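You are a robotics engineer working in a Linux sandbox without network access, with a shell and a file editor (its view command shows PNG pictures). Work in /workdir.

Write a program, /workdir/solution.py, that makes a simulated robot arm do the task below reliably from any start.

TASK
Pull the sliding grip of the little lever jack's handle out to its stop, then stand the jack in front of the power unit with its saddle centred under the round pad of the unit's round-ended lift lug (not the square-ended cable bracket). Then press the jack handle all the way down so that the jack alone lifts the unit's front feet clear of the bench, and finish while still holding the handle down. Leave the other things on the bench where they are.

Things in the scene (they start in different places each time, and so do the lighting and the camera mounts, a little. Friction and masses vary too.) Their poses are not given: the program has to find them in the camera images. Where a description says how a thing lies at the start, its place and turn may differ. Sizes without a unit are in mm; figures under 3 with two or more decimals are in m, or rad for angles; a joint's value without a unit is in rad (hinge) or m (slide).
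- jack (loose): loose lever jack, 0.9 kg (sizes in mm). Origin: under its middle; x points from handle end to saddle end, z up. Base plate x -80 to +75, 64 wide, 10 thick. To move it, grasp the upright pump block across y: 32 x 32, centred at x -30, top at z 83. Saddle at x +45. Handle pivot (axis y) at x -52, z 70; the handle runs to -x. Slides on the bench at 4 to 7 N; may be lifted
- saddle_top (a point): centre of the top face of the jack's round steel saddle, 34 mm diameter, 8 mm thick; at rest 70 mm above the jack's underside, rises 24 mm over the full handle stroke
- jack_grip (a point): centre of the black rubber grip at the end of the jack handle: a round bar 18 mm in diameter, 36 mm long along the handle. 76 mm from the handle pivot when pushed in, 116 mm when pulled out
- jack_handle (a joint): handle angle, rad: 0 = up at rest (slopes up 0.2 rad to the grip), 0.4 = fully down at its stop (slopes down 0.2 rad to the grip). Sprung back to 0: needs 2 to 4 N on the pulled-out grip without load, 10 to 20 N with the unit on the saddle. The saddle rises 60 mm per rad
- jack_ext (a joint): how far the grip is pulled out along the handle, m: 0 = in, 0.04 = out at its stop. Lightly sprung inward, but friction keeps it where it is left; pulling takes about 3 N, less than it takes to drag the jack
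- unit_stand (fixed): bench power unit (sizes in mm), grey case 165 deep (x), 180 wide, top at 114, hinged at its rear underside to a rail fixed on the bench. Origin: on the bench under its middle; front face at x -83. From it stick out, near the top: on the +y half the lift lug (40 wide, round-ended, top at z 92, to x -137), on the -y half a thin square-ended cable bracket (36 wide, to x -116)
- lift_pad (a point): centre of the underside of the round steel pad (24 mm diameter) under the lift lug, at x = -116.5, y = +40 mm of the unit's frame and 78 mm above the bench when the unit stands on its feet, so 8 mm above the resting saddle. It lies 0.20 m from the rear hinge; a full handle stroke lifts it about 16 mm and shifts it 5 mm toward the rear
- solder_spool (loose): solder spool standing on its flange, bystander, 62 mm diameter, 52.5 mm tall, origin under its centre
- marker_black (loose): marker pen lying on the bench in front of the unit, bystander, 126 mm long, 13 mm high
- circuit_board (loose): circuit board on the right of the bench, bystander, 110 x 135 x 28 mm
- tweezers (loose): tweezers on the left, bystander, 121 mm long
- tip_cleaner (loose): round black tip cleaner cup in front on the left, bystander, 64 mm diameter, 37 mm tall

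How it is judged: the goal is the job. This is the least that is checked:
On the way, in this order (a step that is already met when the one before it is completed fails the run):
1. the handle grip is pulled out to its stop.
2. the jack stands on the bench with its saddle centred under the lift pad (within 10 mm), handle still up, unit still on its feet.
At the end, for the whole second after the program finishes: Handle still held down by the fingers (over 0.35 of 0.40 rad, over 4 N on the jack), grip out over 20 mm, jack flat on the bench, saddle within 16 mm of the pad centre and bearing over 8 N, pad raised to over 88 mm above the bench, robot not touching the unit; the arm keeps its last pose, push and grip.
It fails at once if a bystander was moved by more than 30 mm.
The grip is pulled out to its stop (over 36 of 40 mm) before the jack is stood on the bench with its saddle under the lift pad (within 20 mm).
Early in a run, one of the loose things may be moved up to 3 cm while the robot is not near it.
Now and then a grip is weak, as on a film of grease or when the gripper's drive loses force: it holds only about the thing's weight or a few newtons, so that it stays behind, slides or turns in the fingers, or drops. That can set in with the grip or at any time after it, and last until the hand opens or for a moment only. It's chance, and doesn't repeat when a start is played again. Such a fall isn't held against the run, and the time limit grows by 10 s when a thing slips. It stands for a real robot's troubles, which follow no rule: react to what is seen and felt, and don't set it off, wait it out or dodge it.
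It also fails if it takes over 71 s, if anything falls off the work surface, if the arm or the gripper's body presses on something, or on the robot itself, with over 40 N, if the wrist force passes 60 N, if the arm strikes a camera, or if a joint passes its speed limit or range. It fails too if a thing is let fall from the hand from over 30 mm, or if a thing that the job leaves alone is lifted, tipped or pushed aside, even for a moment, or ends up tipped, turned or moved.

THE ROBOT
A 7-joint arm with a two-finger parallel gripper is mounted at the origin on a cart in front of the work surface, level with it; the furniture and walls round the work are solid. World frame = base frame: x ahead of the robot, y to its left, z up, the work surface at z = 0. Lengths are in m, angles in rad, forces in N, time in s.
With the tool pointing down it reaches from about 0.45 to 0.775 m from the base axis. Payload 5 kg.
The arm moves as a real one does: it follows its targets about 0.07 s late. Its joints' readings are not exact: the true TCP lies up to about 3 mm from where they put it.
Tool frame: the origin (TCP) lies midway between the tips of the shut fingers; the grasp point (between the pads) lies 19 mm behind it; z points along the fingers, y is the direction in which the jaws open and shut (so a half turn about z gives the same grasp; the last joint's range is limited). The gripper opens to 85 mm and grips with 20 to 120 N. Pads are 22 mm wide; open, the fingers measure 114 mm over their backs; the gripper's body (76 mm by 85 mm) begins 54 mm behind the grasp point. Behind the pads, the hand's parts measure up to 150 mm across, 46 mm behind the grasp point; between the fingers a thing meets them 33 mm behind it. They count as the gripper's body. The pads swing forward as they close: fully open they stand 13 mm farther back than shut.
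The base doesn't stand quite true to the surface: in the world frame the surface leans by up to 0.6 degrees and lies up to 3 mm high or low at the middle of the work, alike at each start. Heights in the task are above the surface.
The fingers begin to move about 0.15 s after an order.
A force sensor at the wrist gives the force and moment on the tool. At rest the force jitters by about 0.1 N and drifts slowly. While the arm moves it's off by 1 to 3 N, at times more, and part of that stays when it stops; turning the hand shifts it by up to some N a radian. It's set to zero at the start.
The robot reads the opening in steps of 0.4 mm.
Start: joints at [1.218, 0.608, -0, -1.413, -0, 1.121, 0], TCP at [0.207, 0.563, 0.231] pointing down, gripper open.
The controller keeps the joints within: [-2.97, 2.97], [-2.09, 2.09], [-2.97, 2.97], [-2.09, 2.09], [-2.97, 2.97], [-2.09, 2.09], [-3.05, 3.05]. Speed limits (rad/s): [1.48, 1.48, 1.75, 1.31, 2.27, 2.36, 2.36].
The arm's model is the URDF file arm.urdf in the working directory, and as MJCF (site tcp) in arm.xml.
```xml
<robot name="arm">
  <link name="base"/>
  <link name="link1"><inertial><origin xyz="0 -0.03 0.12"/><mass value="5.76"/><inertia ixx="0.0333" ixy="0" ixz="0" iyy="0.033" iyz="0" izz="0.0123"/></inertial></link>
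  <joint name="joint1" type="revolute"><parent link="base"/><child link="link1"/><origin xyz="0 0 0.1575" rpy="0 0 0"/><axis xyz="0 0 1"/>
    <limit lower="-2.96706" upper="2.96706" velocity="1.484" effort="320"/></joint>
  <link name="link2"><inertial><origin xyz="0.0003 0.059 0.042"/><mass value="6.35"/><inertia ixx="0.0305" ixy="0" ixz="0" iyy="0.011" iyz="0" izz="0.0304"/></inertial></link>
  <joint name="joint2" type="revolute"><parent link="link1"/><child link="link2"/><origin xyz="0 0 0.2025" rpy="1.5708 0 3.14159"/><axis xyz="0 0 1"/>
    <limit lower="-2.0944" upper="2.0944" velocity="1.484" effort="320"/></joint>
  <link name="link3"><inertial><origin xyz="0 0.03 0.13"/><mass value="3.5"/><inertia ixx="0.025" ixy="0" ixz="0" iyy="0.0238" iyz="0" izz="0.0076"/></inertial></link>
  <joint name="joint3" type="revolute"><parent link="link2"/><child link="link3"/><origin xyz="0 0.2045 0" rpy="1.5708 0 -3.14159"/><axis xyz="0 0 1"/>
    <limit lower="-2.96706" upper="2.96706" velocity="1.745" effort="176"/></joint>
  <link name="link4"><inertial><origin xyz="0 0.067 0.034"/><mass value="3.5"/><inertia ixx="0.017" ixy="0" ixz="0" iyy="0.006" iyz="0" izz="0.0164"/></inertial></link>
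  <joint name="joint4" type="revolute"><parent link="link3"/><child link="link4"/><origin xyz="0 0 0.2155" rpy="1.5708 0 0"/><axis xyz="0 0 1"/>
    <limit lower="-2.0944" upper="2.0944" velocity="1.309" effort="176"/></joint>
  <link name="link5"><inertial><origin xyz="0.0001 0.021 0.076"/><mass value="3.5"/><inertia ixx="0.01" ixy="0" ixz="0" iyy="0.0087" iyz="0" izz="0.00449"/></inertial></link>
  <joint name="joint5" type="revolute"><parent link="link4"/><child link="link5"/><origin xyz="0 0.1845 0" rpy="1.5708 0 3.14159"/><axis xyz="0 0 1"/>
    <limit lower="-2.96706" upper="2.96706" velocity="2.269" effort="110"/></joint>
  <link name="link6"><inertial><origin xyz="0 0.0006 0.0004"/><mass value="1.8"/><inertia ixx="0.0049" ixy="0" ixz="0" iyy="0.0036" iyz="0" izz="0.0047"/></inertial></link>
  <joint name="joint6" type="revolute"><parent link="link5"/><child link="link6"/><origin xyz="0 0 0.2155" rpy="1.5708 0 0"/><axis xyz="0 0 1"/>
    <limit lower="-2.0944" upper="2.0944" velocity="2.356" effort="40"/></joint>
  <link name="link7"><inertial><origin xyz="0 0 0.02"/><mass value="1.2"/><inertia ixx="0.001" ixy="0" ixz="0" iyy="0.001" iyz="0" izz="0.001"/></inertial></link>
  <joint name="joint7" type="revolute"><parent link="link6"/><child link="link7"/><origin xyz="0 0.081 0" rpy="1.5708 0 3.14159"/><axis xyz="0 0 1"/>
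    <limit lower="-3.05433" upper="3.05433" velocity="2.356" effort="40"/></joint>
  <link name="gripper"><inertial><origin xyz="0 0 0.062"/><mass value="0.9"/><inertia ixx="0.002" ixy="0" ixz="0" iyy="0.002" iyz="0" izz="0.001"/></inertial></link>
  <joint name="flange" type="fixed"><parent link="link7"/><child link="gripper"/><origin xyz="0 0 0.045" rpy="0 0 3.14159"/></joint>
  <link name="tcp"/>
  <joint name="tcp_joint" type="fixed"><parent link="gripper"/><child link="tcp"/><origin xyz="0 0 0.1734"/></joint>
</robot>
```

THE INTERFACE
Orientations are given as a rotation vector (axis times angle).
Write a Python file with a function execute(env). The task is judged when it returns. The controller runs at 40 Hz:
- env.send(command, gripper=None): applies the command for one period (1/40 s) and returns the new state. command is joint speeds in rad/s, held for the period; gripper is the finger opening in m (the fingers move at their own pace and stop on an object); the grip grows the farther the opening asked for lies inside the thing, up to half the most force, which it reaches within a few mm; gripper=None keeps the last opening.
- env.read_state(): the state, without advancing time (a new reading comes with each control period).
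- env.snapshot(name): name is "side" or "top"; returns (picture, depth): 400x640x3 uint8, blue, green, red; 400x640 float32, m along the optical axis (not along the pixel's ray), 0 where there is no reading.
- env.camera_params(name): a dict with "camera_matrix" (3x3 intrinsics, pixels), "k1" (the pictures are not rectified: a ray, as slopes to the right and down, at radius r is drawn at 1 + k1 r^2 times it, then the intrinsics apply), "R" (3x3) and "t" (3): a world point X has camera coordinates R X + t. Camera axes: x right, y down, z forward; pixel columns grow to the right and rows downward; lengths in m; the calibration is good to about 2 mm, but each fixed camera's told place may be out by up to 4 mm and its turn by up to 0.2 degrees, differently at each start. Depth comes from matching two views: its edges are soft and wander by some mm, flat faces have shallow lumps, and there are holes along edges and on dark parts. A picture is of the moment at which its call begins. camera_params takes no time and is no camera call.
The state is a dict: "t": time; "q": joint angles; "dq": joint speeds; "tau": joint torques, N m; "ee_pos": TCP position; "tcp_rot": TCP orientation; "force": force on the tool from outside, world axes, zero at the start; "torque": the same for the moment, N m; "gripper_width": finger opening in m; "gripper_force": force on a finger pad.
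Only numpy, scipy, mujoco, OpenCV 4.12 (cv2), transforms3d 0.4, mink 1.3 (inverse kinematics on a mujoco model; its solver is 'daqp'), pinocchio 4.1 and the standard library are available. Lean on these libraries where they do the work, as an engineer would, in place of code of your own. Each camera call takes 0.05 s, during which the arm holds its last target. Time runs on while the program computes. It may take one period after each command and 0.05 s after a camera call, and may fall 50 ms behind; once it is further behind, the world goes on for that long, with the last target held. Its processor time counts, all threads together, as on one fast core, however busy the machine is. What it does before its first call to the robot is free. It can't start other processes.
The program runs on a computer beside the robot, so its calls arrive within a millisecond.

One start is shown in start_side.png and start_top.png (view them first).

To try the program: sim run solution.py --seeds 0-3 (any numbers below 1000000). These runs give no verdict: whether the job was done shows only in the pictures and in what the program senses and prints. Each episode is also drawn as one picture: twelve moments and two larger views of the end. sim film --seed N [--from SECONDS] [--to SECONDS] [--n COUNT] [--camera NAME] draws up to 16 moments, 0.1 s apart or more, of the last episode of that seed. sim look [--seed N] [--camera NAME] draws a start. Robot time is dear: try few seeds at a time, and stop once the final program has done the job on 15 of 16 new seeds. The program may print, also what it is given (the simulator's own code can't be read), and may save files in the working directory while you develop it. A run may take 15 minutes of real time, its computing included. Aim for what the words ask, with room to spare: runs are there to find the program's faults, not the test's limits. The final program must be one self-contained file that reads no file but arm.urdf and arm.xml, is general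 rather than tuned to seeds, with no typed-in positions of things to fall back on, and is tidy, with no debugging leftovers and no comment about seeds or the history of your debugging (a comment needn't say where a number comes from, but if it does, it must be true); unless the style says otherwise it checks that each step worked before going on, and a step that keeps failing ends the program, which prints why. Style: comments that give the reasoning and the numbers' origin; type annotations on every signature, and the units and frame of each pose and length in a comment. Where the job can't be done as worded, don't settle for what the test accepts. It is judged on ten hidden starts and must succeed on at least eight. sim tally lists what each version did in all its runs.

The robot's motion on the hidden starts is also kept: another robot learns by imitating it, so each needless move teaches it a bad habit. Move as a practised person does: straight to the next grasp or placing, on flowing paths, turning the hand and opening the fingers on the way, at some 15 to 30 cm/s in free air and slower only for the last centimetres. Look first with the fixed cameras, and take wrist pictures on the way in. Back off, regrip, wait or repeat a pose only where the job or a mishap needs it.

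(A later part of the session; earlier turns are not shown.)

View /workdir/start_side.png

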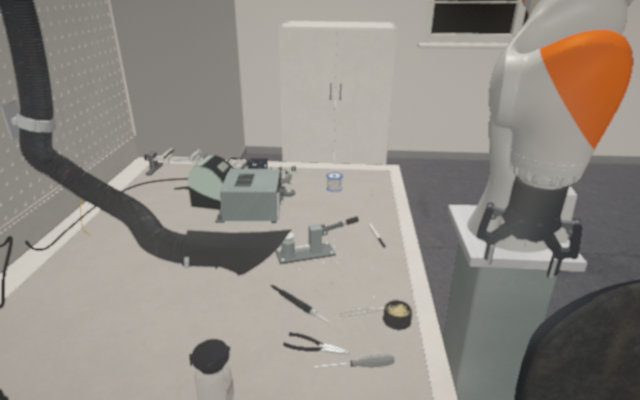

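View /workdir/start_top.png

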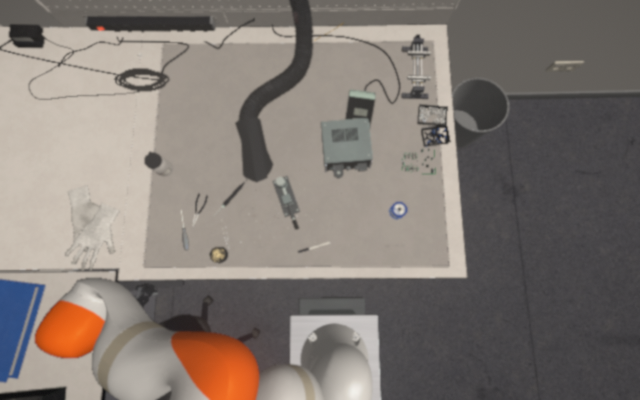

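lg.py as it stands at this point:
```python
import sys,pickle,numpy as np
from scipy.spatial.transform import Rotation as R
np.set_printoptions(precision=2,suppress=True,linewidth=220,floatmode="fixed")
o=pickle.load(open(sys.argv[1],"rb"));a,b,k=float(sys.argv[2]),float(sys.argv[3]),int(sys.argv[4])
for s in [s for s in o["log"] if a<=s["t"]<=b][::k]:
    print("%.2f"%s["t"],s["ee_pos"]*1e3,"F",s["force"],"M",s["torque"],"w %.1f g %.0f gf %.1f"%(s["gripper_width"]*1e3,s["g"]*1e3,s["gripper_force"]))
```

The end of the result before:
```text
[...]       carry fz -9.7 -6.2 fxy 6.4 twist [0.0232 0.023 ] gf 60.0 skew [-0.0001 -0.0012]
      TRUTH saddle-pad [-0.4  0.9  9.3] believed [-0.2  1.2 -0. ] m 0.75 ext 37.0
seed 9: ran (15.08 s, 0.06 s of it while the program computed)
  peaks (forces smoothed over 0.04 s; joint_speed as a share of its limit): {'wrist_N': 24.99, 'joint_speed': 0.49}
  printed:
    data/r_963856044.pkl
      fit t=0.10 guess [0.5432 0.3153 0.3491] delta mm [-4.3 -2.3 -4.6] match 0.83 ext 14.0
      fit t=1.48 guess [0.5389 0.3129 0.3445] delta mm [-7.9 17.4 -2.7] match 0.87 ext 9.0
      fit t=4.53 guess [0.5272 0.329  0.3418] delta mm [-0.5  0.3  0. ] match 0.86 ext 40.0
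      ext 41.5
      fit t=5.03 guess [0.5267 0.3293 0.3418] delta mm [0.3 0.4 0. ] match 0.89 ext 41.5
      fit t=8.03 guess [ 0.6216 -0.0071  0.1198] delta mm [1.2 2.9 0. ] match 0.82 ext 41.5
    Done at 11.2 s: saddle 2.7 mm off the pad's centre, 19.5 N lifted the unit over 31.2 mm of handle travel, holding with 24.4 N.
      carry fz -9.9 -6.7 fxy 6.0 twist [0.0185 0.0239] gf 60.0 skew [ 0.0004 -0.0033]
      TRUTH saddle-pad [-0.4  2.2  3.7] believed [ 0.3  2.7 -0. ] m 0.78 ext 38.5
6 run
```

```bash
cd /workdir; python3 lg.py data/r_932660554.pkl 10 12.2 2; echo; python3 lg.py data/r_932705715.pkl 1.7 4.2 3; echo;  python3 lg.py data/r_932665304.pkl 1.3 3.3 3; sim film --seed 7 --from 10.3 --to 13.8 --n 16; sim film --seed 6 --from 1.2 --to 2.7 --n 16
```

```bash
cd /workdir; ls -t pics | head -12
```

```text
10.01 [493.01  88.96 130.44] F [0.42 2.12 1.33] M [ 0.06 -0.16 -0.06] w 0.0 g 0 gf 0.0
10.06 [482.63  90.92 130.83] F [-0.63  2.04  0.17] M [ 0.03 -0.18 -0.03] w 0.0 g 0 gf 0.0
10.11 [472.91  92.79 130.80] F [-1.62  2.65 -0.15] M [ 0.03 -0.13 -0.03] w 0.0 g 0 gf 0.0
10.16 [464.96  94.31 130.25] F [-1.32  3.00  0.61] M [ 0.06 -0.13 -0.04] w 0.0 g 0 gf 0.0
10.21 [459.29  95.36 129.00] F [-0.41  4.40  1.50] M [ 0.06 -0.11 -0.04] w 0.0 g 0 gf 0.0
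10.26 [456.37  95.93 126.60] F [-0.70  3.54  1.96] M [ 0.05 -0.11 -0.03] w 0.0 g 0 gf 0.0
10.31 [455.80  96.07 122.31] F [0.86 2.64 1.14] M [ 0.04 -0.22 -0.04] w 0.0 g 0 gf 0.0
10.36 [455.70  96.06 117.01] F [ 1.02  3.29 -2.06] M [ 0.04 -0.26 -0.04] w 0.0 g 0 gf 0.0
10.41 [455.54  96.03 112.91] F [-0.01  3.16 -1.47] M [ 0.01 -0.23 -0.05] w 0.0 g 0 gf 0.0
10.46 [455.51  96.02 110.00] F [0.60 2.69 0.18] M [ 0.04 -0.23 -0.04] w 0.0 g 0 gf 0.0
10.51 [455.56  96.05 107.50] F [ 0.37  2.70 -0.52] M [ 0.03 -0.24 -0.04] w 0.0 g 0 gf 0.0
10.56 [455.44  96.04 105.04] F [ 1.44  2.50 -0.21] M [ 0.05 -0.25 -0.05] w 0.0 g 0 gf 0.0
10.61 [455.10  96.11 102.54] F [0.44 2.82 2.04] M [ 0.07 -0.14 -0.05] w 0.0 g 0 gf 1.0
10.66 [454.67  96.23 100.13] F [-0.43  2.98  2.70] M [ 0.12  0.07 -0.05] w 0.0 g 0 gf 1.1
10.71 [454.26  96.27  97.68] F [-0.38  2.85  2.63] M [ 0.10  0.10 -0.04] w 0.0 g 0 gf 1.1
10.76 [453.81  96.36  95.21] F [-0.54  2.56  2.31] M [ 0.10  0.13 -0.05] w 0.0 g 0 gf 1.1
10.81 [453.37  96.47  92.76] F [-0.30  2.58  2.60] M [ 0.11  0.15 -0.04] w 0.0 g 0 gf 1.1
10.86 [452.96  96.51  90.26] F [-0.69  3.36  2.82] M [ 0.12  0.17 -0.05] w 0.0 g 0 gf 1.2
10.91 [452.63  96.61  87.80] F [-1.11  3.22  3.07] M [ 0.13  0.18 -0.04] w 0.0 g 0 gf 1.2
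10.96 [452.36  96.65  85.32] F [-0.18  3.02  6.05] M [ 0.14  0.26 -0.04] w -0.0 g 0 gf 2.8
11.01 [452.27  96.72  82.99] F [-0.32  3.29 15.37] M [ 0.16  0.47 -0.04] w -0.0 g 0 gf 7.2
11.06 [452.17  96.77  80.58] F [-0.53  3.71 15.79] M [ 0.15  0.54 -0.02] w -0.0 g 0 gf 7.4
11.11 [452.01  96.79  78.11] F [-0.91  2.90 15.55] M [ 0.17  0.61 -0.04] w -0.0 g 0 gf 7.5
11.16 [451.95  96.80  75.62] F [-1.02  2.86 16.14] M [ 0.18  0.68 -0.05] w -0.0 g 0 gf 7.6
11.21 [451.88  96.80  73.10] F [-1.74  2.83 15.96] M [ 0.19  0.76 -0.04] w -0.0 g 0 gf 7.7
11.26 [451.88  96.82  70.62] F [-1.81  3.52 17.63] M [ 0.23  0.89 -0.04] w -0.0 g 0 gf 8.5
11.31 [451.92  96.80  68.17] F [-2.52  3.09 21.00] M [ 0.25  1.13 -0.03] w -0.0 g 0 gf 10.4
11.36 [451.96  96.83  65.73] F [-3.64  3.26 26.35] M [ 0.29  1.48 -0.02] w -0.0 g 0 gf 13.1
11.41 [452.03  96.82  63.33] F [-3.53  3.58 32.25] M [ 0.32  1.81 -0.01] w -0.0 g 0 gf 16.3
11.46 [452.09  96.86  61.21] F [-1.54  3.16 35.65] M [ 0.30  1.73 -0.01] w -0.0 g 0 gf 19.2
11.51 [452.04  96.79  61.94] F [-2.64  3.30 29.24] M [ 0.27  1.63 -0.01] w -0.0 g 0 gf 14.4
11.56 [451.99  96.78  62.87] F [-3.73  2.97 25.95] M [ 0.25  1.58 -0.01] w -0.0 g 0 gf 12.8
11.61 [452.05  96.80  63.25] F [-3.47  2.90 25.17] M [ 0.25  1.54 -0.01] w -0.0 g 0 gf 12.6
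11.66 [452.03  96.82  63.40] F [-2.96  3.18 24.75] M [ 0.23  1.49 -0.01] w -0.0 g 0 gf 12.4
11.71 [452.06  96.81  63.52] F [-2.81  3.01 24.49] M [ 0.22  1.46 -0.02] w -0.0 g 0 gf 12.3
11.76 [452.03  96.81  63.62] F [-2.95  3.09 24.22] M [0.23 1.45 0.00] w -0.0 g 0 gf 12.2
11.81 [452.02  96.84  63.81] F [-2.41  2.96 23.18] M [ 0.23  1.36 -0.01] w -0.0 g 0 gf 11.7
11.86 [452.00  96.80  64.53] F [-2.62  2.66 19.54] M [ 0.20  1.20 -0.01] w -0.0 g 0 gf 10.1
11.91 [452.00  96.75  66.43] F [-2.72  2.54 12.48] M [ 0.16  0.81 -0.03] w -0.0 g 0 gf 6.6
11.96 [452.09  96.70  69.75] F [-1.63  2.61 11.43] M [ 0.14  0.65 -0.03] w -0.0 g 0 gf 5.4
12.01 [452.33  96.64  73.69] F [-1.14  1.92 11.67] M [ 0.12  0.59 -0.03] w -0.0 g 0 gf 5.4
12.06 [452.59  96.63  77.71] F [-1.25  2.58 10.95] M [ 0.08  0.44 -0.03] w -0.0 g 0 gf 5.4
12.11 [452.88  96.58  81.74] F [ 1.14  2.08 10.49] M [ 0.01  0.08 -0.02] w -0.0 g 0 gf 5.3
12.16 [453.28  96.53  85.77] F [2.26 2.49 3.27] M [-0.10 -0.43 -0.04] w -0.0 g 0 gf 0.9

1.70 [401.01 298.95 187.99] F [ 1.57 -0.13 -0.28] M [-0.04 -0.29 -0.05] w 49.9 g 50 gf 0.0
1.77 [411.48 284.58 185.63] F [ 1.74 -1.85  0.47] M [-0.04 -0.30 -0.07] w 49.9 g 50 gf 0.0
1.85 [422.07 270.20 183.27] F [ 4.00 -1.20 -1.50] M [-0.08 -0.34 -0.09] w 49.9 g 50 gf 0.0
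1.98 [434.58 252.98 180.39] F [-1.01  2.79  1.77] M [ 0.15 -0.15 -0.11] w 49.9 g 50 gf 0.0
2.05 [442.80 241.79 177.52] F [ 4.53 -0.72  1.38] M [-0.10 -0.34 -0.10] w 49.9 g 50 gf 0.0
2.12 [452.86 227.42 173.22] F [ 4.18 -0.67  0.80] M [-0.16 -0.36 -0.09] w 49.9 g 50 gf 0.0
2.20 [462.88 213.18 168.54] F [ 2.79 -0.86  0.17] M [-0.19 -0.37 -0.09] w 49.9 g 50 gf 0.0
2.27 [471.85 200.05 162.35] F [ 3.64 -3.58  0.23] M [-0.28 -0.43 -0.11] w 49.9 g 50 gf 0.0
2.35 [477.79 190.81 153.99] F [ 3.03 -3.89  0.67] M [-0.32 -0.43 -0.09] w 49.9 g 50 gf 0.0
2.42 [479.41 187.07 143.48] F [ 3.29 -6.18  0.25] M [-0.34 -0.41 -0.09] w 49.9 g 50 gf 0.0
2.50 [477.52 188.11 129.80] F [ 3.29 -2.59  2.29] M [-0.22 -0.37 -0.12] w 49.9 g 50 gf 0.0
2.58 [474.40 190.07 112.55] F [ 4.09 -3.01 -0.61] M [-0.24 -0.36 -0.12] w 49.9 g 50 gf 0.0
2.65 [471.53 191.68  97.53] F [ 2.65 -1.67 -0.98] M [-0.26 -0.37 -0.13] w 49.9 g 50 gf 0.0
2.73 [469.67 192.74  87.43] F [ 2.62 -1.27 -1.45] M [-0.25 -0.34 -0.09] w 49.9 g 50 gf 0.0
2.80 [468.76 193.50  81.05] F [ 3.48 -1.90 -0.20] M [-0.24 -0.36 -0.11] w 49.9 g 50 gf 0.0
2.88 [467.80 194.07  75.31] F [ 2.81 -1.90 -0.95] M [-0.22 -0.37 -0.10] w 49.9 g 50 gf 0.0
2.95 [467.05 194.45  71.78] F [ 3.42 -1.89 -1.28] M [-0.23 -0.38 -0.13] w 49.9 g 0 gf 0.0
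3.02 [467.03 194.50  71.20] F [ 3.35 -2.00 -0.35] M [-0.24 -0.38 -0.13] w 49.9 g 0 gf 0.0
3.10 [467.12 194.54  71.26] F [ 3.28 -1.79 -0.39] M [-0.23 -0.37 -0.12] w 47.6 g 0 gf 0.0
3.17 [467.14 194.48  71.28] F [ 3.26 -2.08 -0.34] M [-0.24 -0.38 -0.12] w 36.9 g 0 gf 0.0
3.25 [467.14 194.50  71.27] F [ 3.18 -1.91 -0.45] M [-0.25 -0.36 -0.12] w 25.3 g 0 gf 0.0
3.33 [467.09 194.44  71.27] F [ 2.28 -3.79  3.25] M [-0.54 -0.11 -0.12] w 16.1 g 0 gf 58.2
3.40 [467.12 194.42  71.34] F [ 2.66 -3.54  2.75] M [-0.50 -0.12 -0.13] w 16.1 g 0 gf 58.4
3.48 [466.22 194.90  71.55] F [ 5.79 -5.37  0.51] M [-0.78 -0.77 -0.13] w 16.1 g 0 gf 58.4
3.55 [462.02 197.53  72.54] F [ 6.06 -6.13  1.32] M [-0.83 -0.74 -0.12] w 16.1 g 0 gf 58.5
3.62 [455.87 201.35  74.05] F [ 4.16 -5.29  0.80] M [-0.87 -0.68 -0.13] w 16.1 g 0 gf 58.5
3.70 [449.56 205.29  75.56] F [ 6.22 -2.90  1.67] M [-0.57 -0.84  0.03] w 12.7 g 0 gf 69.9
3.77 [443.47 209.29  77.11] F [ 7.78 -2.71  1.44] M [-0.43 -0.98  0.06] w 12.7 g 0 gf 73.9
3.85 [437.52 213.01  78.55] F [ 5.84 -2.61  0.88] M [-0.31 -0.96  0.06] w 12.7 g 0 gf 73.8
3.92 [434.26 215.06  79.32] F [ 5.16 -2.78 -0.82] M [-0.52 -0.99  0.06] w 12.7 g 64 gf 73.6
4.00 [433.62 215.35  79.40] F [ 6.86 -2.98 -1.42] M [-0.58 -1.14  0.07] w 12.7 g 64 gf 73.5
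4.08 [433.59 215.30  79.36] F [ 4.03 -2.23 -2.66] M [-0.37 -0.48 -0.10] w 15.0 g 64 gf 10.1
4.15 [433.35 215.30  79.34] F [ 3.01 -2.30 -0.26] M [-0.25 -0.36 -0.11] w 26.1 g 64 gf 0.0

1.30 [324.92 359.02 189.04] F [ 3.02 -1.23 -0.66] M [ 0.03 -0.18  0.06] w 49.9 g 50 gf 0.0
1.38 [333.96 343.36 185.83] F [ 2.24 -3.06 -0.92] M [ 0.03 -0.20  0.06] w 49.9 g 50 gf 0.0
1.50 [343.42 326.83 182.12] F [-3.52  1.17  1.28] M [ 0.22 -0.04  0.02] w 49.9 g 50 gf 0.0
1.57 [351.35 312.83 177.48] F [ 1.82 -3.21  2.15] M [-0.01 -0.21  0.08] w 49.9 g 50 gf 0.0
1.65 [359.75 297.70 171.74] F [-0.09 -2.44  0.69] M [-0.02 -0.25  0.09] w 49.9 g 50 gf 0.0
1.73 [367.10 283.78 164.47] F [ 1.61 -3.78  0.43] M [-0.13 -0.31  0.10] w 49.9 g 50 gf 0.0
1.80 [371.36 273.98 154.77] F [ 3.35 -4.10  0.34] M [-0.17 -0.34  0.12] w 49.9 g 50 gf 0.0
1.88 [371.40 270.01 142.65] F [ 1.55 -4.09  0.77] M [-0.13 -0.30  0.10] w 49.9 g 50 gf 0.0
1.95 [368.38 269.83 126.79] F [ 1.34 -2.48 -0.94] M [-0.05 -0.27  0.11] w 49.9 g 50 gf 0.0
2.02 [364.51 269.85 109.19] F [ 0.95 -2.43 -2.33] M [-0.04 -0.27  0.10] w 49.9 g 50 gf 0.0
2.10 [361.53 269.82  95.42] F [ 0.25 -1.81 -2.36] M [-0.04 -0.27  0.08] w 49.9 g 50 gf 0.0
2.17 [359.73 269.82  86.64] F [ 1.07 -2.83 -2.18] M [-0.05 -0.25  0.09] w 49.9 g 50 gf 0.0
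2.25 [358.60 269.88  80.54] F [ 0.90 -2.85 -0.66] M [-0.05 -0.26  0.10] w 49.9 g 50 gf 0.0
2.33 [357.58 269.94  75.09] F [ 1.10 -2.64 -1.95] M [-0.04 -0.27  0.11] w 49.9 g 50 gf 0.0
2.40 [356.92 269.84  72.56] F [ 0.84 -2.18 -1.79] M [-0.05 -0.26  0.11] w 49.9 g 0 gf 0.0
2.48 [356.98 269.88  72.31] F [ 1.15 -2.39 -0.49] M [-0.05 -0.27  0.09] w 49.9 g 0 gf 0.0
2.55 [357.03 269.89  72.36] F [ 1.27 -2.56 -0.35] M [-0.05 -0.26  0.10] w 44.2 g 0 gf 0.0
2.62 [357.05 269.93  72.39] F [ 1.42 -2.48 -0.41] M [-0.04 -0.27  0.10] w 33.0 g 0 gf 0.0
2.70 [357.05 269.91  72.38] F [ 1.55 -3.55  0.23] M [-0.41 -0.23  0.17] w 21.9 g 0 gf 1.0
2.77 [356.95 269.86  72.40] F [-0.86 -3.00  0.90] M [-0.11  0.17  0.09] w 11.9 g 0 gf 1.1
2.85 [356.86 269.89  72.38] F [-0.26 -3.46 -0.25] M [-0.22  0.03  0.12] w 0.8 g 0 gf 0.7
2.92 [356.89 269.83  72.38] F [-0.25 -3.58 -0.03] M [-0.24  0.05  0.13] w 0.0 g 0 gf 0.8
3.00 [356.89 269.84  72.37] F [-0.18 -3.49 -0.07] M [-0.23  0.05  0.13] w 0.0 g 50 gf 0.8
3.08 [356.85 269.85  72.35] F [-0.16 -3.44 -0.02] M [-0.22  0.05  0.13] w 0.0 g 50 gf 0.8
3.15 [356.89 269.97  72.41] F [-0.52 -1.31  0.11] M [0.16 0.11 0.06] w 9.6 g 50 gf 0.9
3.23 [356.90 269.97  72.38] F [ 0.52 -1.90  0.03] M [ 0.07 -0.07  0.09] w 20.7 g 50 gf 0.5
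picture: /workdir/pics/part_1_7.png
picture: /workdir/pics/part_2_6.png
```

```text
part_2_6.png
part_1_7.png
film_23_9.png
film_23_8.png
film_23_7.png
film_23_6.png
film_23_5.png
film_23_4.png
part_0_2.png
film_17_3.png
film_17_2.png
film_17_1.png
```

View /workdir/pics/part_1_7.png

View /workdir/pics/part_2_6.png

View /workdir/pics/film_23_4.png

View /workdir/pics/film_23_7.png

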